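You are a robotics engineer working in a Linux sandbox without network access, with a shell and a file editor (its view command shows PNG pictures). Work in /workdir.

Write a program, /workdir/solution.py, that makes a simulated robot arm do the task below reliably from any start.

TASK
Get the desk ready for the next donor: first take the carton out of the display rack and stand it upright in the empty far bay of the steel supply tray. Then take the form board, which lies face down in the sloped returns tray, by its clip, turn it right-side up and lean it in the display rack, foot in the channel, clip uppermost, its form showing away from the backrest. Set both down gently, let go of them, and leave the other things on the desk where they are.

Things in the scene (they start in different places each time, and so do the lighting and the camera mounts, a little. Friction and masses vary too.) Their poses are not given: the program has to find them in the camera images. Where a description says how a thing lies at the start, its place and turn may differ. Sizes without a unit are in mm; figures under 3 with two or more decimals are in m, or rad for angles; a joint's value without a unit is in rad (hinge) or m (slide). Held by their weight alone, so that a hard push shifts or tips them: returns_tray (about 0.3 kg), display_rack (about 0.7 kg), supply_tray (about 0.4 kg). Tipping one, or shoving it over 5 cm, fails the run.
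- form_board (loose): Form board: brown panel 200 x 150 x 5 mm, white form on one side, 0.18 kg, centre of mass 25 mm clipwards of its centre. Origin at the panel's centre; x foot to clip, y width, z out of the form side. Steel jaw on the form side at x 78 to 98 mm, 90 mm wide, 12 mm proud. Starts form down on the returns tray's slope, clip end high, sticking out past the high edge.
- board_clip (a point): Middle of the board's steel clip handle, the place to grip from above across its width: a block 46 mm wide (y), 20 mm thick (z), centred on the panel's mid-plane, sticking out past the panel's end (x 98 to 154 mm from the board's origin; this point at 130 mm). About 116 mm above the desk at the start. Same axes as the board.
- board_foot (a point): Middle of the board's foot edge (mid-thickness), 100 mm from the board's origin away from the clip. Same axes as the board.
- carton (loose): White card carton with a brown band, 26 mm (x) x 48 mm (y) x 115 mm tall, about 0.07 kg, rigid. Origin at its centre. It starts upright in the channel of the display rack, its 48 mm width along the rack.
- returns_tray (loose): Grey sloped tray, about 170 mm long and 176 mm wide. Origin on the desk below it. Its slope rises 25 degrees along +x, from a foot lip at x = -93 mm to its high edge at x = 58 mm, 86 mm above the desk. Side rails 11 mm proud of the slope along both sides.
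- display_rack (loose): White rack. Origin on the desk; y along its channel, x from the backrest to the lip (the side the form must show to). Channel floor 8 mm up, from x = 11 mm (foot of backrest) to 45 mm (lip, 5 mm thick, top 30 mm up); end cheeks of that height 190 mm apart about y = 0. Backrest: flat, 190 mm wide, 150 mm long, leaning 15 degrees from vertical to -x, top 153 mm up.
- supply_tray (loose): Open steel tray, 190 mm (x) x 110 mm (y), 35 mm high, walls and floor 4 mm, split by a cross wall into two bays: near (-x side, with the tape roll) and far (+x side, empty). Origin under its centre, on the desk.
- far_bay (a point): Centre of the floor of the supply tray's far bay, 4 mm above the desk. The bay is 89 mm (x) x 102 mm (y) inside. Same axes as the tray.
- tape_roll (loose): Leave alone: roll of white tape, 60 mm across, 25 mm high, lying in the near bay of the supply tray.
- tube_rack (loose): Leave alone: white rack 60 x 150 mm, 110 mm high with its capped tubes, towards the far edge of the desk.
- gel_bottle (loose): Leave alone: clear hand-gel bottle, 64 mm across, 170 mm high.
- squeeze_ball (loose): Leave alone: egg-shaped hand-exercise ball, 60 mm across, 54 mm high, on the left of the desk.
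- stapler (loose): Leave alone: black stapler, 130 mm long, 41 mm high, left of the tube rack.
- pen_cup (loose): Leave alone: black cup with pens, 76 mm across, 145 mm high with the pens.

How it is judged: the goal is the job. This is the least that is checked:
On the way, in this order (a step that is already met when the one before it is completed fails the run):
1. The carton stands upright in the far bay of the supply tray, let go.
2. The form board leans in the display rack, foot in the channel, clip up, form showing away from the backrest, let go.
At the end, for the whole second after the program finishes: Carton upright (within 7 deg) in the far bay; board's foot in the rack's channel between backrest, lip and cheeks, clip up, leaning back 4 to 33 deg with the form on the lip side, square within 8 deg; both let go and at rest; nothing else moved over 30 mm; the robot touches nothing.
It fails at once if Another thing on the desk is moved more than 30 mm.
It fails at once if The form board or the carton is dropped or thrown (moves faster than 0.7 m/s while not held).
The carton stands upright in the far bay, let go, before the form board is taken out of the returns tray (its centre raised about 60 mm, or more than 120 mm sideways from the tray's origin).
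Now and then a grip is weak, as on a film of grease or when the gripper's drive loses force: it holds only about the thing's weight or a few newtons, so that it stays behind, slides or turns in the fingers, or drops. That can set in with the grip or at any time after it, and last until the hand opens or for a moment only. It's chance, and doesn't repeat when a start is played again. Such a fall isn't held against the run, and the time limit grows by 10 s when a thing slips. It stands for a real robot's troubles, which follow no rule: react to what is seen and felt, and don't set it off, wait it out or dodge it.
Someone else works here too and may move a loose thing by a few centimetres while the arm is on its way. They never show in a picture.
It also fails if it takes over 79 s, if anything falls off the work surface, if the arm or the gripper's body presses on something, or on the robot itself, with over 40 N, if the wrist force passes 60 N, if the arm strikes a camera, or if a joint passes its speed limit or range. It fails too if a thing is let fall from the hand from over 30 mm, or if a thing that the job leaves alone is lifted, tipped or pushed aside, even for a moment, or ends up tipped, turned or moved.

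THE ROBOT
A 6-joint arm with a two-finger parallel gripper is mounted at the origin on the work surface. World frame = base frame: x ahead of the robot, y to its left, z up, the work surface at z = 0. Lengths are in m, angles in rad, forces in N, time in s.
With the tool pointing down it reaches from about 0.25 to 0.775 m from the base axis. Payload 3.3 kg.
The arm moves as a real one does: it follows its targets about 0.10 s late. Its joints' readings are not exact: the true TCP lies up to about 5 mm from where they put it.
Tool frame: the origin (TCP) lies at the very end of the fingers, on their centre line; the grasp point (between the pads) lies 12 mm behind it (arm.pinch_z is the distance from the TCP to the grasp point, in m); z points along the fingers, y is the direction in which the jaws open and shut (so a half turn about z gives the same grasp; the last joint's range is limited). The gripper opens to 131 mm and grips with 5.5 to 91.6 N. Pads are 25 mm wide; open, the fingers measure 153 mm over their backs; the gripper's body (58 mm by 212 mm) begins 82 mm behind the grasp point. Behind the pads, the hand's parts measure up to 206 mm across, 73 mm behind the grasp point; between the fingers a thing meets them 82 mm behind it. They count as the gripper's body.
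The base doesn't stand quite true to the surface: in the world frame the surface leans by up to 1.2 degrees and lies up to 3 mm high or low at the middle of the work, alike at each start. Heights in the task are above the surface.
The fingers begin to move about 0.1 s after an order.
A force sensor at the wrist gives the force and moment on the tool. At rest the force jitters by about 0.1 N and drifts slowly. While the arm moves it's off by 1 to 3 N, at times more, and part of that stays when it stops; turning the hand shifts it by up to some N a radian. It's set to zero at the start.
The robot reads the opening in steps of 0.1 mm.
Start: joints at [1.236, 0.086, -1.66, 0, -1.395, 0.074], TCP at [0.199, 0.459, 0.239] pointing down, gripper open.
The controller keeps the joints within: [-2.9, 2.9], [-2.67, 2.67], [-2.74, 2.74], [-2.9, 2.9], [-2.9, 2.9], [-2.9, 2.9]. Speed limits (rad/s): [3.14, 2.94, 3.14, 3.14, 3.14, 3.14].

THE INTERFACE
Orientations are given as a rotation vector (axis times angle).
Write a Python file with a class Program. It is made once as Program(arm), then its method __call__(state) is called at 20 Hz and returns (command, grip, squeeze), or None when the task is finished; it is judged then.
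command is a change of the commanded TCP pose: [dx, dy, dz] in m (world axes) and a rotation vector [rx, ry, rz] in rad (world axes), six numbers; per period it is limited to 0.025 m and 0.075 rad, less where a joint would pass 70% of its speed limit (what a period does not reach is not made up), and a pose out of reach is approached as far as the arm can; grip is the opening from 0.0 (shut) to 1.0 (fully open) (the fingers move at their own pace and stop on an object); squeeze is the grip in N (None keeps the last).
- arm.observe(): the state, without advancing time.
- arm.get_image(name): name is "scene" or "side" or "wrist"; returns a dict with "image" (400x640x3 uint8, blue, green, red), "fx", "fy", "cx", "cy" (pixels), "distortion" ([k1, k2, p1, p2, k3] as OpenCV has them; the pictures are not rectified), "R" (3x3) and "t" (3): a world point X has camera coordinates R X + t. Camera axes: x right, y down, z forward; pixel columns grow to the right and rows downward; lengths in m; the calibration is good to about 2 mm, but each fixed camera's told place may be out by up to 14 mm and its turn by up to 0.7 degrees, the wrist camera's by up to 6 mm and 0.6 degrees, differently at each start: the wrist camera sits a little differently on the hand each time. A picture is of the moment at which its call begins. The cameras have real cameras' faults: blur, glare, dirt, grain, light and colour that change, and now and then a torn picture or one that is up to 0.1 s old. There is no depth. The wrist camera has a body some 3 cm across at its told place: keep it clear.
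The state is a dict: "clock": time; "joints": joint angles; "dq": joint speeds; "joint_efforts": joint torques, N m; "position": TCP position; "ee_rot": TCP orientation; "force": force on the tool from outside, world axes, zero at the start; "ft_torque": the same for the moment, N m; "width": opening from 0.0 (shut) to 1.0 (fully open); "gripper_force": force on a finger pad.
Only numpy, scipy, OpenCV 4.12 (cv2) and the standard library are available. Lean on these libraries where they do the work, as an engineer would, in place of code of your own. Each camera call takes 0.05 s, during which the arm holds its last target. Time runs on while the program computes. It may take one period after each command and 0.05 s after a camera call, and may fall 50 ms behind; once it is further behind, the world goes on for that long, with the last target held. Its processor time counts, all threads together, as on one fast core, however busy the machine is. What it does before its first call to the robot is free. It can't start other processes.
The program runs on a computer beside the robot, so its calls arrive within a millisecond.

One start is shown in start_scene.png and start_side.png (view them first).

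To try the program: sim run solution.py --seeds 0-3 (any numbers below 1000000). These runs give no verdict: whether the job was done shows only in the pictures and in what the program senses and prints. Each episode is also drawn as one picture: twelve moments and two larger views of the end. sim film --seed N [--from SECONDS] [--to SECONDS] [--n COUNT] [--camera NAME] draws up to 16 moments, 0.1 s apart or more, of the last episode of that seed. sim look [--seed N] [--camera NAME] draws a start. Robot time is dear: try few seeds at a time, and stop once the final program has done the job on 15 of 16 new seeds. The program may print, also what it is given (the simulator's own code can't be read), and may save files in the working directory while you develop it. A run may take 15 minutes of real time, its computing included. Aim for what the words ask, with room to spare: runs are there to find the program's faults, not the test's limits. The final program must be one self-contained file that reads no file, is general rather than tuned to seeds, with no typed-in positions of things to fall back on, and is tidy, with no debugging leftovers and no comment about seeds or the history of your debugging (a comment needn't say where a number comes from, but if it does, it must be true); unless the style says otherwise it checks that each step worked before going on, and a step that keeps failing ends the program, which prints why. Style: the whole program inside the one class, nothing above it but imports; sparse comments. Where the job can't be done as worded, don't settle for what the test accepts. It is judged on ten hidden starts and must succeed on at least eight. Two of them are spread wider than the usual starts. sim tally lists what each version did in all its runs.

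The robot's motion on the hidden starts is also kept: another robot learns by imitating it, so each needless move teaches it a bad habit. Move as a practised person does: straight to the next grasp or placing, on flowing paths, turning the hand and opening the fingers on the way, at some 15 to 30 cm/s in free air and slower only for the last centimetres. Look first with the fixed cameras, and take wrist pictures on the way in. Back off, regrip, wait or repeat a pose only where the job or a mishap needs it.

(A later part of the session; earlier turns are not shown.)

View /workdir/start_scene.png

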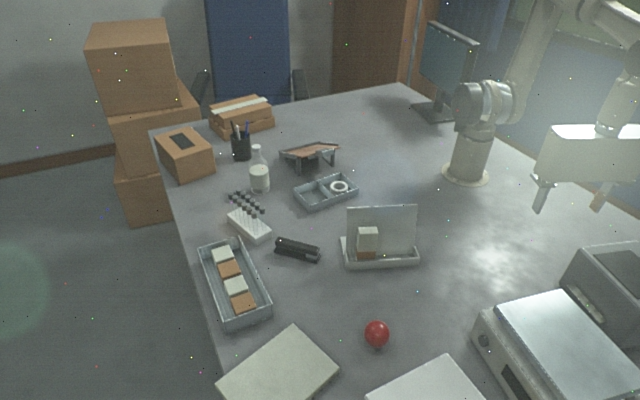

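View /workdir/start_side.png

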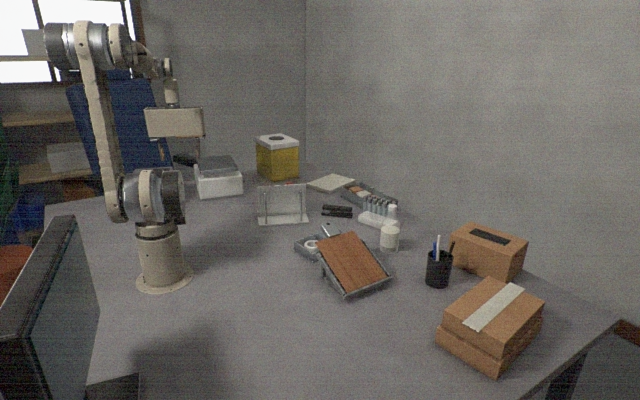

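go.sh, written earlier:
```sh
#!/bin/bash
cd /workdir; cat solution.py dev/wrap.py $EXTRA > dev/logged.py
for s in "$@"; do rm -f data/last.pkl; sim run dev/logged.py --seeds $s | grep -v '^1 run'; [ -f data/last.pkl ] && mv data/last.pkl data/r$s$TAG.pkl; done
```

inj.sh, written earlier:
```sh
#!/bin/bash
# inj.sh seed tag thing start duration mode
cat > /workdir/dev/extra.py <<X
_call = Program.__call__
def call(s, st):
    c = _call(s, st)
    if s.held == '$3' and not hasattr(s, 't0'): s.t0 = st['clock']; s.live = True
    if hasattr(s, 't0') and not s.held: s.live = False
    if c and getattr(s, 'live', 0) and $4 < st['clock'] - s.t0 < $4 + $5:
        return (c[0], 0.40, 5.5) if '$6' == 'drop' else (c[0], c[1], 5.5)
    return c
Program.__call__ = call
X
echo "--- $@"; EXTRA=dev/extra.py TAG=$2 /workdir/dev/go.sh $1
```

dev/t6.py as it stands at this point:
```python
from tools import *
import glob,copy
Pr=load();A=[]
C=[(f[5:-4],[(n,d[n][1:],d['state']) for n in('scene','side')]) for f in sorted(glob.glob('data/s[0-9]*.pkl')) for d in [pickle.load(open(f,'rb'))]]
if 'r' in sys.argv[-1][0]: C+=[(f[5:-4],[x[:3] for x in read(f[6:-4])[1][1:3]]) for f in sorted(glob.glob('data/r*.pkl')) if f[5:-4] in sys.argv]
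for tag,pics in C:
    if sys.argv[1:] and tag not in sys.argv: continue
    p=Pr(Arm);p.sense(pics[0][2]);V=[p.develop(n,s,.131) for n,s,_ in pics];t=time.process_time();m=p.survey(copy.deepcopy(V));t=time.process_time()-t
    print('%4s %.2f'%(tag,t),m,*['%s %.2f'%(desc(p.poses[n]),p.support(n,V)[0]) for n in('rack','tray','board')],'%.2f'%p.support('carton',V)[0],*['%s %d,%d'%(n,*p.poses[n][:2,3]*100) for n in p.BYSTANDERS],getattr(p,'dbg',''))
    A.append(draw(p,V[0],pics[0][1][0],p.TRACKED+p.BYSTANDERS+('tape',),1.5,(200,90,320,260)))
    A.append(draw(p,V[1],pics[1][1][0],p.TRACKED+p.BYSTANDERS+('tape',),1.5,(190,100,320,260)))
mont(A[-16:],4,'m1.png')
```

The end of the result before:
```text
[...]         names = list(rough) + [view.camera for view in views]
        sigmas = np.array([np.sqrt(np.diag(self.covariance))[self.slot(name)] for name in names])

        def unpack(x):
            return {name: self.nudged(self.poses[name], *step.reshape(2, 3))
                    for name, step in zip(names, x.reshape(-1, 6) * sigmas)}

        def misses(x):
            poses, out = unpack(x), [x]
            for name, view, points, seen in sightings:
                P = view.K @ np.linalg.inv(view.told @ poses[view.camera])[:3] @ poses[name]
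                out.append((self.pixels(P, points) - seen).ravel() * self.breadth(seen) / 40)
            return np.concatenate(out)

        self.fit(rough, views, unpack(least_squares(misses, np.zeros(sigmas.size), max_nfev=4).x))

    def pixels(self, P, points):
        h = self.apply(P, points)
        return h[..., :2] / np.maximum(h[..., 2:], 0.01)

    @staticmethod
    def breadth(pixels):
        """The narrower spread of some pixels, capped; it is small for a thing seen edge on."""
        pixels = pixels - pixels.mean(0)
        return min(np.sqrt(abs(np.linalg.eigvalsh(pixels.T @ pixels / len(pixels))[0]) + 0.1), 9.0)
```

```bash
cd /workdir && sed -n 318,376p solution.py; echo ------; sed -n 910,1015p solution.py
```

```bash
cd /workdir && ls dev dev/data data 2>/dev/null; cat dev/go.sh dev/inj.sh dev/wrap.py dev/ev.py dev/sum.py dev/tr.py; ls dev/*inj*; sim tally
```

```text
        """Least distance, at each pose, from the hand and its load to the desk and all on it."""
        points = [self.apply(T, shape.points) for shape, T in self.hand_parts(np.eye(4), width)]
        if load:
            points.append(self.apply(self.poses[load], self.shapes[load].points[::4]))
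        tip, R = self.tool_frames(route)
        points = tip[:, None] + np.concatenate(points) @ R.transpose(0, 2, 1)
        gaps = points[..., 2] - self.desk_height(points)
        low = gaps < 0.21
        things = self.merged([(solid, self.poses[n]) for n, solid in self.solids.items()
                              if n in self.poses and n not in (ignore, load)])
        gaps[low] = np.minimum(gaps[low], self.distance(points[low], things))
        return gaps.min(1)

    def pose_costs(self, points, start, name, width):
        tilt = np.hypot(points[:, 4], points[:, 5])
        crowding = np.maximum(0.006 - self.clearance(points, width, name), 0)
        return (tilt ** 2 + 0.25 * np.abs(points[:, 3] - start[3])
                + 100 * self.strain(points) + 200 * crowding)

    def choose_destination(self, name, grasp, start):
        turns = range(4 if name == "carton" else 1)
        ends, aboves = np.array([[self.coordinates(T @ grasp) for T in self.destination(name, turn)]
                                 for turn in turns]).transpose(1, 0, 2)
        aboves[:, 3] = ends[:, 3] + self.wrapped(aboves[:, 3] - ends[:, 3])
        costs = self.pose_costs(ends, start, name, 0.075) + 100 * self.strain(aboves)
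        best = int(costs.argmin())
        return costs[best], best, ends[best], aboves[best]

    def choose_grasp(self, name):
        """The grasp that shares the tilt between picking and placing, within the arm's range."""
        T = self.poses[name]
        lift = max(0.019 - T[2, 3] + self.desk_height(T[:3, 3]), 0) * T[2, :3]
        options = []
        for (turn, span), angle in product(self.SPANS[name].items(), self.spread(1.5, 0.1)):
            grasp = (self.pose(lift, (0, 0, turn * np.pi / 2)) @ self.pose(rotvec=(0, angle, 0))
                     @ self.pose(-self.arm.pinch_z * self.UP, (np.pi, 0, 0)))
            if (T @ grasp)[2, 2] < -0.45:
                options.append((grasp, span, self.coordinates(T @ grasp)))
        best, least = None, 7.0
        if options:
            ends = np.array([option[2] for option in options])
            costs = (self.pose_costs(ends, self.target, name, 0.048 + self.slack(name))
                     + 0.5 * ends[:, 4] ** 2)
            for i in np.argsort(costs):
                if costs[i] < least:
                    cost = costs[i] + self.choose_destination(name, options[i][0], ends[i])[0]
                    if cost < least:
                        best, least = options[i], cost
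        if best is None:
            raise self.Mishap(f"the {name} lies where the hand cannot safely take it")
        return best

    @staticmethod
    def bend(start, corner, end):
        u = np.linspace(0, 1, 24, False)[:, None]
        return (1 - u) ** 2 * start + 2 * u * (1 - u) * corner + u ** 2 * end

    def plan(self, end, above, grasping=None):
        """The lowest rounded arch from here to `end`, by way of `above`, that clears everything."""
------
                              for plane in (bright, warm))
        xx, yy, xy = ax * ax + bx * bx, ay * ay + by * by, ax * ay + bx * by
        energy = xx + yy + 1e-9
        noise = float(np.median(energy[100:280:3, 100:540:3]))
        shading = (ax * cv2.blur(ax, (13, 13)) + ay * cv2.blur(ay, (13, 13))) / energy
        crisp = np.clip(1.25 - shading, 0.1, 1) ** 2  # soft shadows count for little
        energy *= crisp
        scale = (0.55 * energy + 0.6 * cv2.blur(energy, (15, 15)) + 4 * noise + 5e-5) / crisp
        contrast = bright - cv2.blur(bright, (61, 61))
        contrast = np.clip(contrast / (2 * cv2.blur(np.abs(contrast), (41, 41)) + 0.15), -1, 0.7)
        told = np.eye(4)
        told[:3, :3], told[:3, 3] = shot["R"], shot["t"]
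        view = SimpleNamespace(camera=camera, K=K, told=np.linalg.inv(told), width=width,
                               tool=self.tool, noise=noise, planes=cv2.merge([bright, warm]),
                               colour=cv2.merge([brown, contrast]), blurred={},
                               edges=cv2.merge([(yy - xx) / scale, -2 * xy / scale]))
        if camera == "wrist":
            if self.mount is None:
                self.mount = np.linalg.inv(self.tool) @ view.told
            else:
                view.tool = view.told @ np.linalg.inv(self.mount)
                self.blank(view, self.hand_parts(view.tool, width), 0.001)
        for plane in (view.edges, view.colour):
            plane[[0, -1]] = plane[:, [0, -1]] = 0
        return view

    def blank(self, view, parts, margin):
        """Hides the given (shape, pose) parts from later searches in this view."""
        solid = self.merged(parts)
        P, _ = self.projection(view)
        view.blurred = {}
        for frame, half in zip(solid.frames, solid.halves):
            corners = self.apply(P, self.apply(frame, self.grid(*[(-1, 1)] * 3) * (half + margin)))
            if corners[:, 2].min() > 0.02:
                hull = cv2.convexHull(np.int32(corners[:, :2] / corners[:, 2:]))
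                for plane in (view.edges, view.colour):
                    cv2.fillConvexPoly(plane, hull, (0, 0))

    def erase_edges(self, view, name):
        """Keeps a found thing's edges from being taken for another's."""
        P, eye = self.projection(view)
        points, steps, _, _ = self.outline(self.shapes[name], self.poses[name], eye)
        ends = self.pixels(P, np.stack([points - steps / 2, points + steps / 2], 1))
        cv2.polylines(view.edges, np.int32(np.round(ends)), False, (0, 0), 2)
        view.blurred = {}

    def projection(self, view):
        T = view.told @ self.poses[view.camera]
        return view.K @ np.linalg.inv(T)[:3], T[:3, 3]

    # ---------------------------------------------------------------- search

    def scores(self, name, views, poses, shifts, grain, count=70):
        """How well a thing matches the views at each pose and shift, to within about `grain`."""
        total, weights = np.zeros((len(poses), len(shifts))), np.full((len(poses), 1), 1e-6)
        middle = shifts.mean(0)
        for view in views:
            P, eye = self.projection(view)
            pixels = view.K[0, 0] * grain / np.linalg.norm(poses[0][:3, 3] + middle - eye)
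            blur = min(max(round(pixels * 0.8), 1), 10) / 2
            if blur not in view.blurred:
                size = 2 * int(2 * blur) + 1
                view.blurred[blur] = cv2.GaussianBlur(view.edges, (size, size), blur)
            offset = np.float32(P[:, :3] @ shifts.T)[:, :, None]

            def sample(plane, points):
                x, y, z = np.ascontiguousarray(self.apply(P, points).T, np.float32)[:, None] + offset
                z = np.maximum(z, 0.01)
                u, v = x / z, y / z
                return cv2.remap(plane, u, v, cv2.INTER_LINEAR), u, v

            for i, T in enumerate(poses):
                points, steps, spots, tints = self.outline(self.shapes[name], T, eye - middle)
                if not len(points):
                    continue
                stride = len(points) // count + 1
                found, u, v = sample(view.blurred[blur], points[::stride])
                dx, dy, dz = np.float32(P[:, :3] @ steps[::stride].T)
                du, dv = dx - u * dz, dy - v * dz
                length = np.sqrt(du * du + dv * dv) + 1e-6
                along = (found[..., 0] * (du * du - dv * dv) + found[..., 1] * 2 * du * dv) / length
                score = along.sum(1) / length.sum(1) * max(1, blur / 1.5) ** 0.5
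                if len(spots):
                    found = sample(view.colour, spots)[0].reshape(len(shifts), -1)
                    score += found @ np.float32(tints).ravel() * (0.6 / len(spots))
                weight = self.breadth(self.pixels(P, points + middle))
                total[i] += weight * np.maximum(score, 0)
                weights[i] += weight
        return total / weights

    def search_near(self, name, views, T, reach, turn, grain=0.008, axis=UP):
        """Best pose among slides across and turns about an axis, coarse to fine."""
        centre = self.shapes[name].points.mean(0) * (name != self.held)
        radius = np.linalg.norm(np.cross((self.shapes[name].points - centre) @ T[:3, :3].T, axis),
                                axis=1).max()
        across = np.linalg.svd(axis[None])[2]
        while True:
            steps = self.spread(reach, grain)
            shifts = self.grid([0], steps, steps) @ across
            poses = [self.nudged(T @ self.pose(centre), rotvec=axis * a) @ self.pose(-centre)
                     for a in self.spread(turn, grain / radius)]
            scores = self.scores(name, views, poses, shifts, grain, 70 if len(steps) > 5 else 200)
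            i, j = np.unravel_index(scores.argmax(), scores.shape)
            T = self.nudged(poses[i], shifts[j])
            if grain < 0.003:
                return float(scores[i, j]), T
```

```text
data:
r0.pkl
r0a.pkl
r1.pkl
r10.pkl
r100.pkl
r110.pkl
r111.pkl
r114.pkl
r118.pkl
r12a.pkl
r14.pkl
r2.pkl
r3.pkl
r4.pkl
r5.pkl
r6.pkl
r6a.pkl
r7.pkl
r8.pkl
r9a.pkl
s0.pkl
s1.pkl
s10.pkl
s100.pkl
s101.pkl
s102.pkl
s103.pkl
s104.pkl
s105.pkl
s106.pkl
s107.pkl
s108.pkl
s109.pkl
s11.pkl
s110.pkl
s111.pkl
s112.pkl
s113.pkl
s114.pkl
s115.pkl
s116.pkl
s117.pkl
s118.pkl
s119.pkl
s12.pkl
s120.pkl
s121.pkl
s122.pkl
s123.pkl
s13.pkl
s14.pkl
s15.pkl
s2.pkl
s3.pkl
s4.pkl
s5.pkl
s6.pkl
s7.pkl
s8.pkl
s9.pkl
survey0.pkl

dev:
ed.py
ev.py
extra.py
go.sh
inj.sh
kin.py
logged.py
old
show.py
snap.py
sum.py
survey.py
t1.py
t2.py
t3.py
t4.py
t5.py
t6.py
tools.py
tr.py
wrap.py
#!/bin/bash
cd /workdir; cat solution.py dev/wrap.py $EXTRA > dev/logged.py
for s in "$@"; do rm -f data/last.pkl; sim run dev/logged.py --seeds $s | grep -v '^1 run'; [ -f data/last.pkl ] && mv data/last.pkl data/r$s$TAG.pkl; done
#!/bin/bash
# inj.sh seed tag thing start duration mode
cat > /workdir/dev/extra.py <<X
_call = Program.__call__
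def call(s, st):
    c = _call(s, st)
    if s.held == '$3' and not hasattr(s, 't0'): s.t0 = st['clock']; s.live = True
    if hasattr(s, 't0') and not s.held: s.live = False
    if c and getattr(s, 'live', 0) and $4 < st['clock'] - s.t0 < $4 + $5:
        return (c[0], 0.40, 5.5) if '$6' == 'drop' else (c[0], c[1], 5.5)
    return c
Program.__call__ = call
X
echo "--- $@"; EXTRA=dev/extra.py TAG=$2 /workdir/dev/go.sh $1


import pickle, time, traceback
Base = Program
def desc(T):
    return '(%.1f %.1f %.1f|y%.1f t%.1f)'%(*T[:3,3]*1000,np.degrees(np.arctan2(-T[0,1],T[1,1])),np.degrees(np.arccos(np.clip(T[2,2],-1,1))))
class Program(Base):
    def __init__(s, arm):
        s.log, s.pics, s.events = [], [], []; s.f = open('data/last.pkl', 'wb')
        Base.__init__(s, arm)
    def ev(s, *a):
        s.events.append('%.2f '%s.now + ' '.join(str(x) for x in a))
    def __call__(s, st):
        try: c = Base.__call__(s, st)
        except Exception: print(traceback.format_exc()); c = None
        s.log.append((st, s.target.copy(), s.held, s.opening))
        pickle.dump((s.log, s.pics, s.events), s.f); s.f.flush(); s.log, s.pics, s.events = [], [], []
        return c
    def develop(s, camera, shots, width):
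        s.pics.append((camera, [dict(x, image=cv2.imencode('.jpg', x['image'], [cv2.IMWRITE_JPEG_QUALITY, 96, cv2.IMWRITE_JPEG_SAMPLING_FACTOR, cv2.IMWRITE_JPEG_SAMPLING_FACTOR_444])[1]) for x in shots], s.state, dict(s.poses), s.held, s.covariance.copy()))
        return Base.develop(s, camera, shots, width)
    def track(s, name, views, **k):
        old = s.poses[name]; r = Base.track(s, name, views, **k)
        s.ev('  track', name, views[0].camera, desc(s.poses[name]) if s.poses[name] is not old else '-'); return r
    def check_in_hand(s, v):
        Base.check_in_hand(s, v); d = s.difference(s.poses[s.held], s.seated)
        s.ev('  inhand', v.camera, np.round(s.shares[v.camera=='wrist'][-1:],2), np.round(d[:3]*1000, 1), np.round(d[3:]*57.3, 1), s.slipping, 'gf %.0f'%s.state['gripper_force'])
def gen(n):
    def f(s, *a, **k):
        s.ev(n, [x for x in a if isinstance(x, str)]); r = yield from getattr(Base, n)(s, *a, **k)
        s.ev(n, 'end', np.round(s.target, 3), s.held and desc(s.where(s.held)), 'F', np.round(s.forces[-1], 1), 'w %.1f'%(s.width*1000)); return r
    setattr(Program, n, f)
def fun(n):
    def f(s, *a, **k):
        t = time.process_time(); r = getattr(Base, n)(s, *a, **k)
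        s.ev(n, 'cpu %.3f'%(time.process_time()-t), r if isinstance(r, (bool, np.bool_, list)) else '', *[x+desc(s.where(x)) for x in a if isinstance(x, str)]); return r
    setattr(Program, n, f)
for n in 'follow grip touch_down release put_back recover measure_in_hand'.split(): gen(n)
for n in 'survey plan choose_grasp align_cameras confirm relocate in_place'.split(): fun(n)
from tools import *
for a in sys.argv[1:]:
    L,P,E=read(a);print('==',a);print('\n'.join(E))
from tools import *
# independent end check: re-survey style comparison of first and last fixed pictures, plus timing
import copy
I=[]
for tag in sys.argv[1:]:
    L,P,E=read(tag);t=np.array([l[0]['clock'] for l in L]);X=np.array([l[0]['position'] for l in L]);F=np.array([np.linalg.norm(l[0]['force']) for l in L])
    v=np.linalg.norm(np.diff(X,axis=0),axis=1)/np.diff(t);slow=np.r_[0,v<.02,0].astype(int);d=np.diff(slow);st=[(round(t[a],1),round(t[b]-t[a],1)) for a,b in zip(np.where(d>0)[0],np.where(d<0)[0]) if t[b]-t[a]>.12]
    print(tag,'T %.1f'%t[-1],'minbend %.2f'%min(-l[0]['joints'][2] for l in L),'stops',*['%.1f:%.1f'%s for s in st],'| F>7 at',sorted({int(x) for x in t[F>7]}))
    for cam,(x,y) in (('scene',(200,70)),('side',(180,100))):
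        S=[q[1][-1]['image'] for q in P if q[0]==cam]
        for im in (S[0],S[-1]):
            im=cv2.resize(im[y:y+270,x:x+320],None,fx=1.5,fy=1.5,interpolation=cv2.INTER_CUBIC);cv2.putText(im,tag,(5,22),0,.8,(0,0,255),2);I.append(im)
for k in range(0,len(I),16): mont(I[k:k+16],4,'m%d.png'%(k//16+1))
from tools import *
L,P,E=read(sys.argv[1])
for a,b in zip(L,L[1:]):
    s=b[0];t=s['clock']
    if float(sys.argv[2])<t<float(sys.argv[3]): print('%.2f'%t,'v %.3f'%(np.linalg.norm(s['position']-a[0]['position'])/(t-a[0]['clock'])),(s['position']*1000).round(1),'cmd %.1f'%(a[1][2]*1000),s['force'].round(1),s['ft_torque'].round(2),'%.1f %.1f'%(s['width']*131,s['gripper_force']))
dev/inj.sh
version 1, dev/snap.py: 1 runs, on seeds 0; peak wrist force 0 N, highest fall 0 mm, largest shift of a thing to be left alone 0 mm
version 2, dev/survey.py: 1 runs, on seeds 0; peak wrist force 3 N, highest fall 0 mm, largest shift of a thing to be left alone 0 mm
version 3, dev/snap.py: 39 runs, on seeds 1-15,100-123; peak wrist force 0 N, highest fall 0 mm, largest shift of a thing to be left alone 0 mm
version 4, dev/logged.py: 1 runs, on seeds 0; peak wrist force 25 N, highest fall 0 mm, largest shift of a thing to be left alone 0 mm
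version 5, dev/logged.py: 3 runs, on seeds 1-3; peak wrist force 13 N, highest fall 0 mm, largest shift of a thing to be left alone 0 mm
version 6, dev/logged.py: 4 runs, on seeds 2,4-6; peak wrist force 22 N, highest fall 0 mm, largest shift of a thing to be left alone 66 mm
version 7, dev/logged.py: 5 runs, on seeds 5,7-8,10,14; peak wrist force 44 N, highest fall 0 mm, largest shift of a thing to be left alone 2 mm
version 8, dev/logged.py: 8 runs, on seeds 8,10,14,100,110-111,114,118; peak wrist force 15 N, highest fall 0 mm, largest shift of a thing to be left alone 1 mm
version 9, dev/logged.py: 1 runs, on seeds 0; peak wrist force 6 N, highest fall 2 mm, largest shift of a thing to be left alone 0 mm
version 10, dev/logged.py: 1 runs, on seeds 9; peak wrist force 10 N, highest fall 0 mm, largest shift of a thing to be left alone 25 mm
version 11, dev/logged.py: 1 runs, on seeds 12; peak wrist force 13 N, highest fall 43 mm, largest shift of a thing to be left alone 0 mm
version 12, dev/logged.py: 1 runs, on seeds 6; peak wrist force 12 N, highest fall 116 mm, largest shift of a thing to be left alone 0 mm
The program as it stands hasn't run.
```

```bash
cd /workdir && cat dev/tools.py dev/show.py; python3 dev/ev.py 9a | sed -n '/grip \[.board/,$p' | head -90; python3 dev/ev.py 0a | tail -12; python3 dev/sum.py 0a 9a 14 111
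```

View /workdir/m1.png

```text
import os;os.environ['OPENBLAS_NUM_THREADS']='1'
import pickle,numpy as np,cv2,time,sys
np.set_printoptions(precision=4,suppress=True,linewidth=200)
def load(parts=('head','init0','vision')):
    g={};exec(compile(open('/workdir/solution.py').read(),'/workdir/solution.py','exec'),g);return g['Program']
def draw(p,v,shot,names,k=2,crop=None):
    im=cv2.remap(shot['image'],*p.rectifiers[v.camera],cv2.INTER_LINEAR);im=cv2.resize(im,None,fx=k,fy=k,interpolation=cv2.INTER_CUBIC)
    P,eye=p.projection(v)
    for i,n in enumerate(names):
        if n not in p.poses: continue
        pts=p.outline(p.shapes[n],p.where(n,v.tool),eye)[0];h=p.apply(P,pts);h=h[h[:,2]>.02];uv=(h[:,:2]/h[:,2:]+.5)*k-.5
        for q in uv:
            if abs(q).max()<1e4: cv2.circle(im,tuple(int(x) for x in np.round(q*4)),4,[(0,0,255),(0,200,0),(255,0,0),(255,0,255),(255,255,0),(0,255,255)][i%6],-1,cv2.LINE_AA,2)
    if crop: x,y,w,h=[int(c*k) for c in crop];im=im[y:y+h,x:x+w]
    return im
def mont(I,n,f):
    I=list(I)+[I[0]*0]*(-len(I)%n);cv2.imwrite(f,np.vstack([np.hstack(I[i:i+n]) for i in range(0,len(I),n)]))
def desc(T):
    return '(%.1f %.1f %.1f|%.1f)'%(*T[:3,3]*1000,np.degrees(np.arctan2(-T[0,1],T[1,1])))
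class Arm: pinch_z=.0115
def replay(tag,sel=lambda cam,t,held:True):
    L,P,E=read(tag);p=load()(Arm)
    for i,(cam,shots,st,poses,held,cov) in enumerate(P):
        if i>2 and not sel(cam,st['clock'],held): continue
        p.sense(st);p.poses=dict(poses);p.held=held;p.covariance=cov.copy();v=p.develop(cam,shots,p.width)
        if i in(1,2): p.first_views.append(v)
        if i>2: yield p,v,shots[-1]
def read(tag):
    f=open(f'/workdir/data/r{tag}.pkl','rb');O=[],[],[]
    while True:
        try: r=pickle.load(f)
        except Exception: return O
        for q in r[1]:
            for c in q[1]:
                if c['image'].ndim<3: c['image']=cv2.imdecode(c['image'],1)
        for o,x in zip(O,r): o+=x
from tools import *
tag,t0,t1,step=sys.argv[1],float(sys.argv[2]),float(sys.argv[3]),int(sys.argv[4]);cams=sys.argv[5:] or ['wrist'];I=[]
for i,(p,v,c) in enumerate(replay(tag,lambda cam,t,h:t0<=t<=t1 and cam in cams)):
    if i%step: continue
    im=draw(p,v,c,() if 'raw' in cams else ('rack','tray','x','carton','board'),1.5,(120,20,426,300) if v.camera=='wrist' else (140,30,426,300)).copy();cv2.putText(im,'%.2f'%p.now,(5,20),0,.7,(0,0,255),2);I.append(im)
mont(I[:12],3,'m4.png')
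11.36 grip ['board']
11.51 align_cameras cpu 0.072 
11.81 grip end [0.586 0.315 0.12  1.35  0.545 0.013] (586.0 314.6 119.6|y77.0 t65.6) F [-0.2 -0.4 -0.3] w 45.5
11.81 plan cpu 0.016 
11.81 follow []
11.91   inhand wrist [0.58] [-0.5 -0.   0.2] [ 0. -0.  0.] False gf 5
12.11   inhand scene [0.82] [-0.4 -0.   0.2] [ 0.  -0.1  0. ] False gf 6
12.31   inhand wrist [0.19] [-0.4 -0.   0.2] [ 0.  -0.1  0. ] False gf 6
12.51   inhand side [0.45] [-0.4 -0.   0.2] [ 0.  -0.1  0. ] False gf 6
12.61   track rack scene (415.3 -258.4 6.2|y78.8 t0.8)
12.71   inhand wrist [0.29] [-0.4 -0.   0.2] [ 0.  -0.1  0. ] True gf 6
12.91   inhand scene [0.65] [-0.4 -0.   0.2] [ 0.  -0.1  0. ] True gf 6
12.91 measure_in_hand ['board']
13.59 measure_in_hand end [0.552 0.199 0.233 1.354 0.304 0.013] (551.6 198.1 230.1|y77.7 t24.6) F [-0.2  1.8  3.7] w 45.9
13.59 plan cpu 0.008 
13.59 follow []
13.84   inhand wrist [0.85] [-0.2 -0.   0.7] [-0.  -0.1 -0.1] False gf 6
14.29 measure_in_hand ['board']
14.93 measure_in_hand end [0.548 0.199 0.227 1.357 0.309 0.022] (548.0 197.1 223.3|y78.0 t28.5) F [-0.1  0.8  2.2] w 46.1
14.93 plan cpu 0.008 
14.93 follow []
15.20   inhand wrist [0.77] [-0.3  0.   1. ] [ 0.  -0.1 -0.1] False gf 6
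15.40   inhand scene [0.78] [-0.1 -0.   0.9] [ 0.1  0.  -0. ] False gf 6
15.60   inhand wrist [0.39] [-0.1 -0.   0.9] [ 0.1  0.  -0. ] False gf 6
15.80   inhand side [0.49] [-0.1 -0.   0.9] [ 0.1  0.  -0. ] False gf 6
15.90   track rack scene (415.2 -258.9 6.2|y78.8 t0.7)
16.00   inhand wrist [0.46] [-0.1 -0.   0.9] [ 0.1  0.  -0. ] True gf 5
16.20   inhand scene [0.59] [-0.1 -0.   0.9] [ 0.1  0.  -0. ] True gf 5
16.20 measure_in_hand ['board']
16.93 measure_in_hand end [0.514 0.08  0.301 1.358 0.173 0.021] (513.9 81.4 297.2|y77.8 t1.5) F [-0.1 -0.1 -2.3] w 45.9
16.93 plan cpu 0.008 
16.93 follow []
17.19   inhand wrist [0.83] [-0. -0.  0.] [0. 0. 0.] False gf 5
17.39   inhand scene [0.96] [-0.1 -0.   0. ] [0. 0. 0.] False gf 5
17.59   inhand wrist [0.8] [-0. -0.  0.] [0.  0.2 0. ] False gf 5
17.79   inhand side [0.97] [-0.1 -0.   0.1] [-0.   0.2  0. ] False gf 5
17.89   track rack scene (415.3 -259.1 6.2|y78.8 t0.7)
17.99   inhand wrist [0.87] [-0.  -0.   0.2] [ 0.  -0.3  0. ] False gf 5
18.19   inhand scene [0.96] [-0.1  0.   0.2] [ 0.  -0.5  0. ] False gf 5
18.29   track rack scene (415.3 -259.3 6.2|y78.9 t0.7)
18.39   inhand wrist [0.88] [-0.1  0.   0.3] [ 0.  -0.5  0.1] False gf 5
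18.59   inhand side [0.95] [-0.1  0.   0.4] [ 0.  -0.5  0. ] False gf 5
18.69   track rack scene (415.4 -259.3 6.3|y79.0 t0.8)
18.79   inhand wrist [0.79] [-0.   0.   0.4] [ 0.1 -0.7 -0. ] False gf 5
18.99   inhand scene [0.95] [-0.1  0.   0.5] [ 0.1 -0.7 -0. ] False gf 5
19.34 follow end [ 0.409 -0.308  0.239  1.372 -0.182  0.012] (409.7 -304.1 236.8|y78.9 t18.5) F [ 0.5  0.1 -2. ] w 45.9
19.34 touch_down []
19.84 touch_down end [ 0.41  -0.308  0.236  1.373 -0.182  0.01 ] (410.1 -305.2 230.4|y79.0 t18.8) F [ 0.2 -0.4  0.8] w 45.9
19.84 release []
20.04 release end [ 0.41  -0.308  0.236  1.373 -0.182  0.01 ] None F [0.2 0.1 0.1] w 60.1
20.04 follow []
21.04 follow end [ 0.41  -0.308  0.301  1.373 -0.182  0.01 ] None F [-0.  -0.4 -0.2] w 76.0
21.14 confirm cpu 0.056 True board(409.8 -308.8 228.0|y78.7 t19.0)
21.14 in_place cpu 0.000 True board(409.8 -308.8 228.0|y78.7 t19.0)
21.24 confirm cpu 0.024 True carton(699.9 -12.9 106.4|y87.5 t1.2)
21.24 in_place cpu 0.000 True carton(699.9 -12.9 106.4|y87.5 t1.2)
14.53   inhand scene [0.97] [ 0.1 -0.   0.7] [ 0.  -0.2  0.3] False gf 80
14.93 follow end [ 0.375  0.179  0.235  1.3   -0.149  0.012] (375.0 181.2 237.9|y74.6 t18.9) F [-0.3 -0.2 -2.3] w 45.7
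14.93 touch_down []
15.58 touch_down end [ 0.375  0.18   0.228  1.3   -0.152  0.009] (375.1 180.4 228.9|y74.6 t19.3) F [-1.4 -1.7  6.3] w 45.7
15.58 release []
15.78 release end [ 0.375  0.18   0.228  1.3   -0.152  0.009] None F [0.1 0.1 0.3] w 60.1
15.78 follow []
16.78 follow end [ 0.375  0.18   0.293  1.3   -0.152  0.009] None F [-0.5  0.2 -0. ] w 76.0
16.88 confirm cpu 0.056 True board(372.4 173.6 224.2|y74.8 t23.9)
16.88 in_place cpu 0.000 True board(372.4 173.6 224.2|y74.8 t23.9)
16.98 confirm cpu 0.024 True carton(518.6 -46.2 107.7|y82.9 t1.0)
16.98 in_place cpu 0.000 True carton(518.6 -46.2 107.7|y82.9 t1.0)
0a T 16.8 minbend 1.41 stops 0.0:1.1 3.1:0.6 6.6:0.7 9.3:0.7 11.8:0.9 15.0:0.9 | F>7 at [10]
9a T 21.0 minbend 0.74 stops 0.0:1.3 4.9:0.7 8.2:0.6 11.3:0.7 13.1:0.8 14.4:0.9 16.3:0.9 19.3:0.4 19.8:0.4 20.9:0.1 | F>7 at [8]
14 T 19.7 minbend 0.80 stops 0.0:1.2 5.5:0.8 9.3:0.8 13.1:0.6 18.0:0.4 18.4:0.4 19.6:0.2 | F>7 at [9, 18]
111 T 15.9 minbend 1.06 stops 0.0:1.2 3.6:0.7 7.2:0.8 10.3:0.8 14.5:0.6 15.8:0.2 | F>7 at [7]
```

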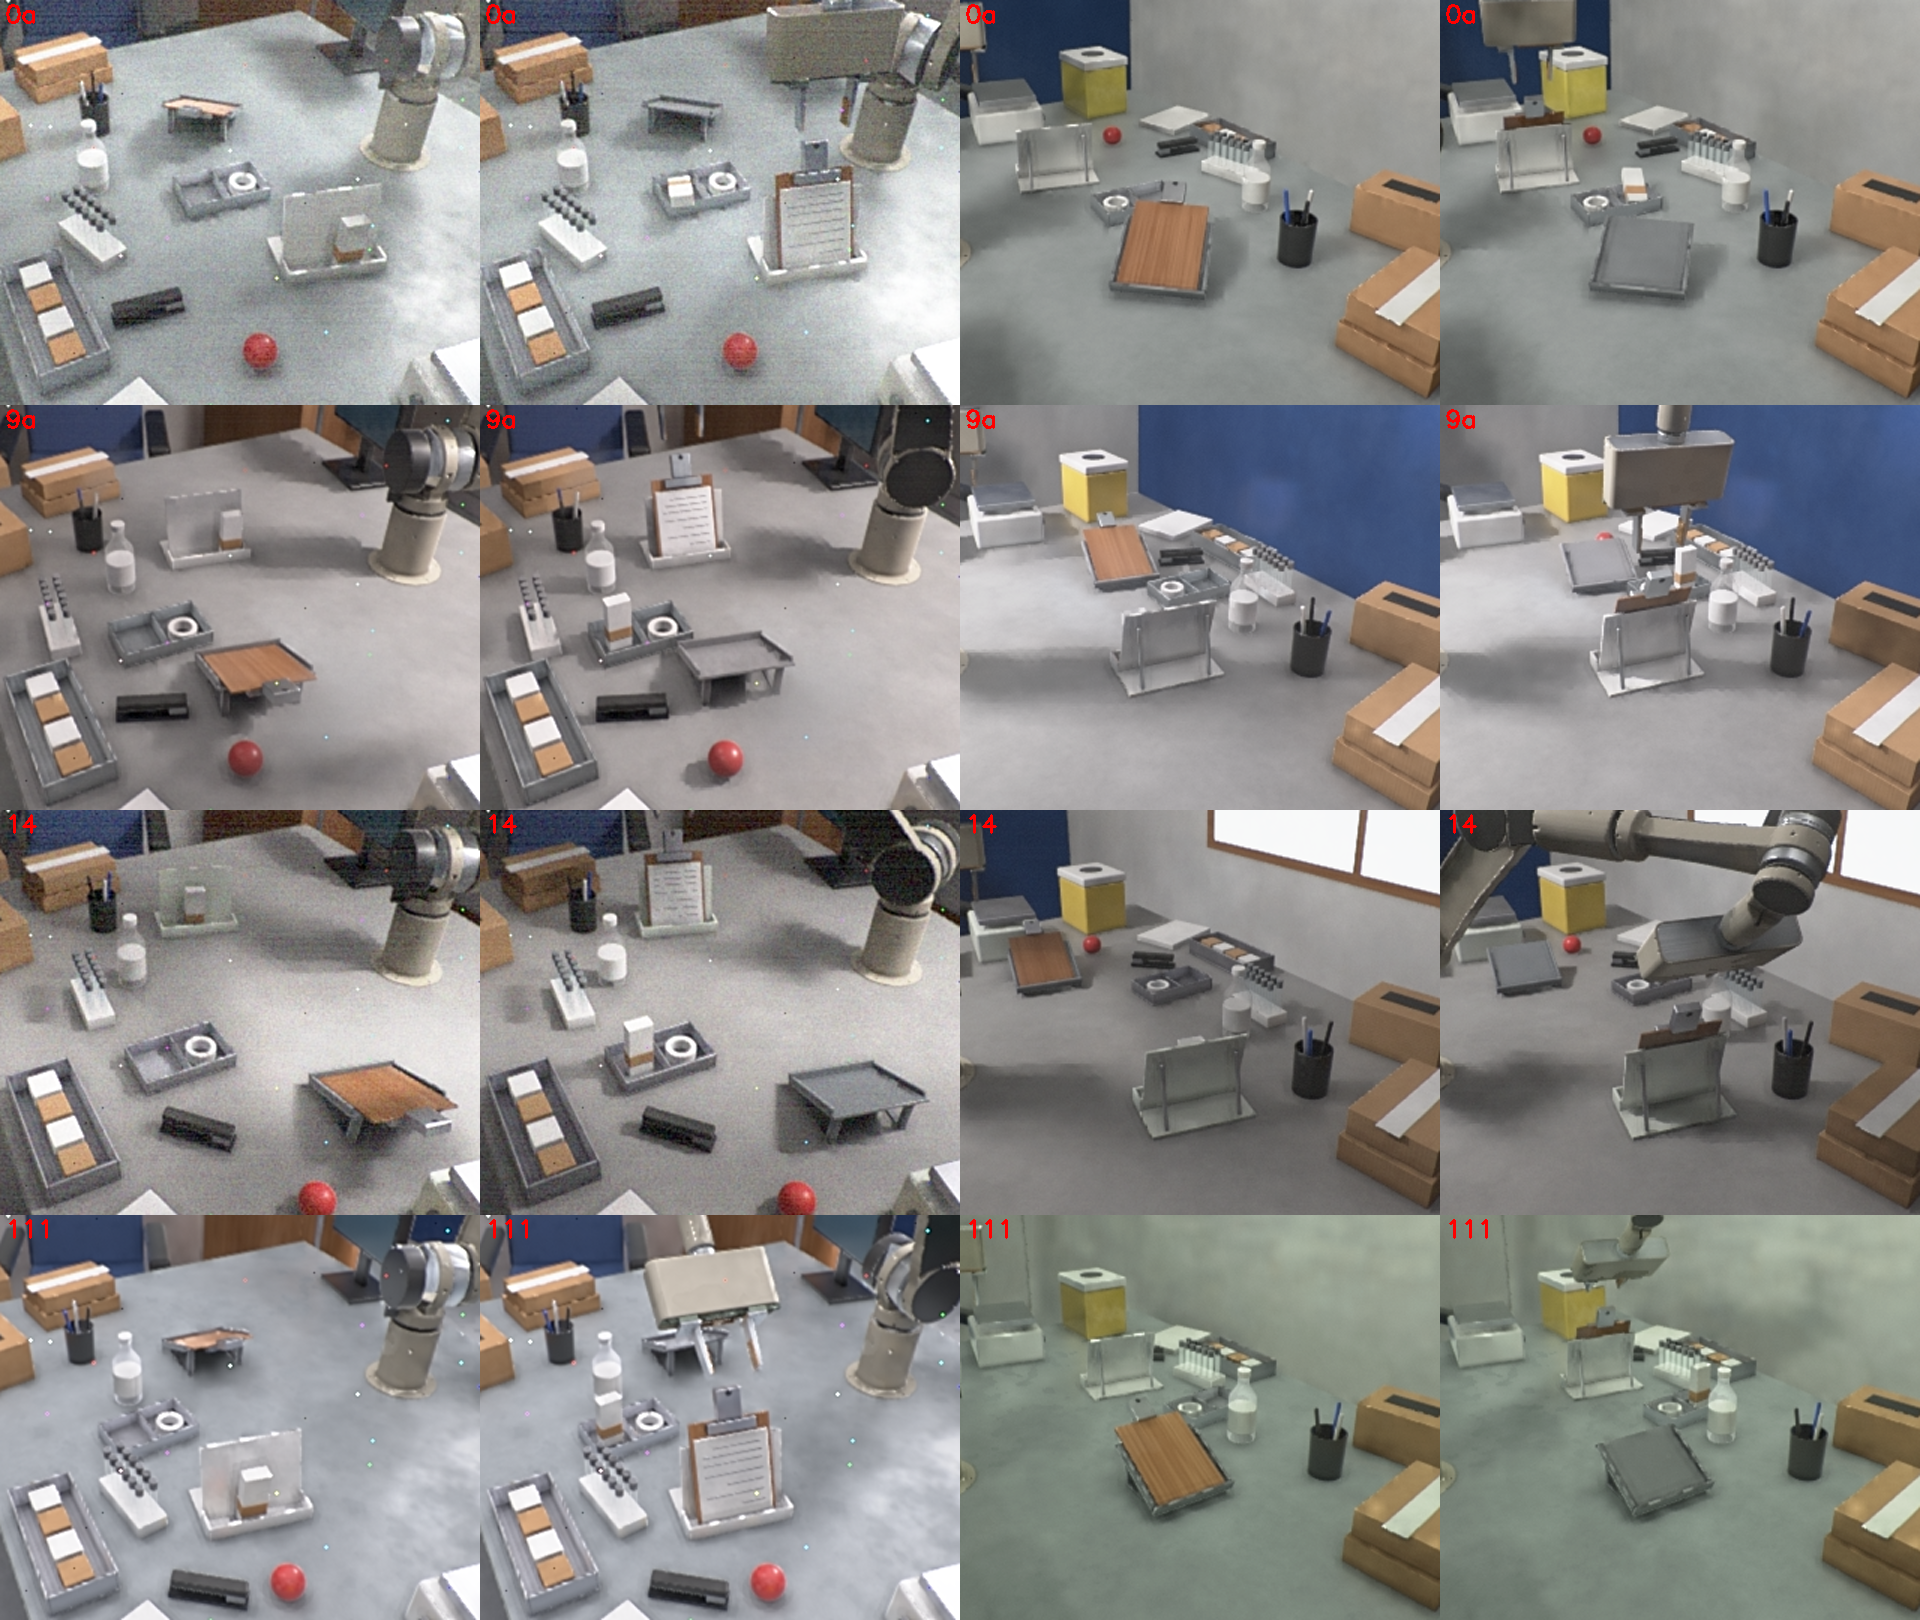

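```bash
cd /workdir && cat > dev/t7.py <<'E'
from tools import *
I=[]
for tag in sys.argv[1:]:
    L,P,E=read(tag);T=L[-1][0]['clock']
    vs=[(p,v,c) for p,v,c in replay(tag,lambda cam,t,h:t>T-1 and cam!='wrist')][-2:]
    if len(vs)<2: continue
    p=vs[0][0];views=[v for _,v,_ in vs]
    o=p.trial('carton',views,p.poses['carton'],p.RELEASED)
    print(tag,'share %.2f score %.2f amount %.0f brown %.2f'%(o.share,o.score,o.amount,p.brownness('carton',views)),o.plain,[('%.2f %.0f'%p.support('carton',[v])) for v in views])
    if len(I)<4: I+=[draw(p,v,c,('carton',) if len(I)>1 else (),6,(*(p.pixels(p.projection(v)[0],p.poses['carton'][:3,3])-(40,25)),80,80)) for _,v,c in vs]
mont(I,4,'m4.png')
E
python3 dev/t7.py 0a 0a 9a 14 111 114 110 8 10 100 7 5 4 2 6
cat > dev/t8.py <<'E'
from tools import *
import glob
for f in sorted(glob.glob('data/r*.pkl')):
    tag=f[6:-4];L,P,E=read(tag)
    for n in('carton','board'):
        g=[(l[0]['gripper_force'],l[0]['width']*131) for l in L if l[2]==n]
        if g: g=np.array(g);print(tag,n,np.round(g[::8,0]).astype(int),'w',g[:,1].min().round(1),g[:,1].max().round(1), [e for e in E if 'measure_in_hand [' in e and n in e])
E
python3 dev/t8.py
```

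View /workdir/m4.png

```text
0a share 0.54 score 0.28 amount 67 brown 0.44 True ['0.51 37', '0.53 29']
0a share 0.54 score 0.28 amount 67 brown 0.44 True ['0.51 37', '0.53 29']
9a share 0.94 score 0.81 amount 65 brown 0.62 True ['0.96 40', '0.94 25']
14 share 0.97 score 0.52 amount 38 brown 0.57 True ['0.88 41', '0.00 0']
111 share 0.90 score 0.63 amount 65 brown 0.80 True ['0.88 38', '0.91 27']
114 share 0.95 score 0.81 amount 66 brown 0.63 True ['0.93 33', '0.95 29']
110 share 0.86 score 0.52 amount 60 brown 0.67 True ['0.85 39', '0.82 20']
8 share 0.84 score 0.56 amount 66 brown 0.55 True ['0.80 37', '0.72 30']
10 share 0.90 score 0.75 amount 66 brown 0.61 True ['0.87 39', '0.97 27']
100 share 0.87 score 0.60 amount 67 brown 0.50 True ['0.86 38', '0.88 28']
7 share 0.90 score 0.65 amount 67 brown 0.48 True ['0.90 36', '0.89 28']
5 share 0.91 score 0.75 amount 67 brown 0.76 True ['0.90 41', '0.79 26']
4 share 0.85 score 0.58 amount 66 brown 0.62 True ['0.88 39', '0.78 27']
2 share 0.92 score 0.66 amount 66 brown 0.70 True ['0.80 37', '0.93 29']
6 share 0.90 score 0.78 amount 66 brown 0.77 True ['0.86 37', '0.93 29']
0 carton [25 25 25 25 25 25] w 47.7 47.8 []
0 board [80 80 80 80 80 80 80 80] w 45.5 45.5 []
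0a carton [35 35 35 35 35 35  7] w 47.7 47.9 []
0a board [80 80 80  5 80 80 80 80 80 50 50] w 45.5 45.9 ["11.74 measure_in_hand ['board']"]
1 carton [25 25 25 25  7] w 47.8 48.0 []
1 board [80 80 80 80 80 80 80 80 80 50 50] w 45.5 45.8 ["14.09 measure_in_hand ['board']"]
10 carton [35 35 35 35 35 35  7  7] w 47.7 47.9 []
10 board [80 80 80 80 80 80 80 80 50 50] w 45.5 45.8 []
100 carton [35 35 35 35 35  7] w 47.7 47.9 []
100 board [80 80 80 80 80 80 80 80 50] w 45.5 45.8 []
110 carton [35 35 35 35 35  7] w 47.7 47.9 []
110 board [80 80 80 80 80 80 80 50 50] w 45.5 45.8 []
111 carton [35 35 35 35 35 35  7] w 47.7 47.9 []
111 board [80 80 80 80 80 80 80 39] w 45.5 45.8 []
114 carton [35 35 35 35 35  7  7] w 47.7 47.9 []
114 board [80 80 80 80 80 80 80 80 80 50 50] w 45.5 45.8 []
12a carton [35 35  5  0  0 35 35 35 35 35 35 35 35  7  7] w 0.7 52.4 ["7.42 measure_in_hand ['carton']"]
14 carton [35 35 35 35 35 35  7  7] w 47.7 47.9 []
14 board [80 80 80 80 80 80 80 80 50 50] w 45.5 45.8 []
2 carton [35 35 35 35 35 35 35  7] w 47.7 47.9 []
2 board [80 80 80 80 80 80 80 50 48] w 45.5 45.8 []
3 carton [25 25 25 25 25  7  7  7] w 47.8 48.2 []
3 board [80 80 80 80 80 80 80 80 50 50] w 45.5 45.7 []
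4 carton [35 35 35 35 35 35 35  7] w 47.7 47.9 []
4 board [80 80 80 80 80 80 80 80 50] w 45.5 45.8 []
5 carton [35 35 35 35 35  7] w 47.7 48.0 []
5 board [80 80 80 80 80 80 80 80 50] w 45.5 45.8 []
6 carton [35 35 35 35 35 35  7] w 47.6 47.9 []
6 board [80 80 80 80 80 80 80 50 50] w 45.5 45.8 []
6a carton [35 35 35 35  0  0 35 35 35 35 35 35  7] w 2.0 52.4 ["6.17 measure_in_hand ['carton']"]
6a board [80 80 80 80 80] w 45.5 45.9 ["20.14 measure_in_hand ['board']"]
7 carton [35 35 35 35 35  7  7] w 47.7 48.0 []
7 board [80 80 80 80 80 80 80 80 80 50 50] w 45.5 45.7 []
8 carton [35 35 35 35 35 35 35  7] w 47.7 47.9 []
8 board [80 80 80 80 80 80 80 80 50 50] w 45.5 45.8 []
9a carton [35 35 35 35 35  7] w 47.7 48.0 []
9a board [80  6  5  6  6  6  6  5  5  5  5  5  5  5] w 45.5 46.1 ["12.91 measure_in_hand ['board']", "14.29 measure_in_hand ['board']", "16.20 measure_in_hand ['board']"]
```

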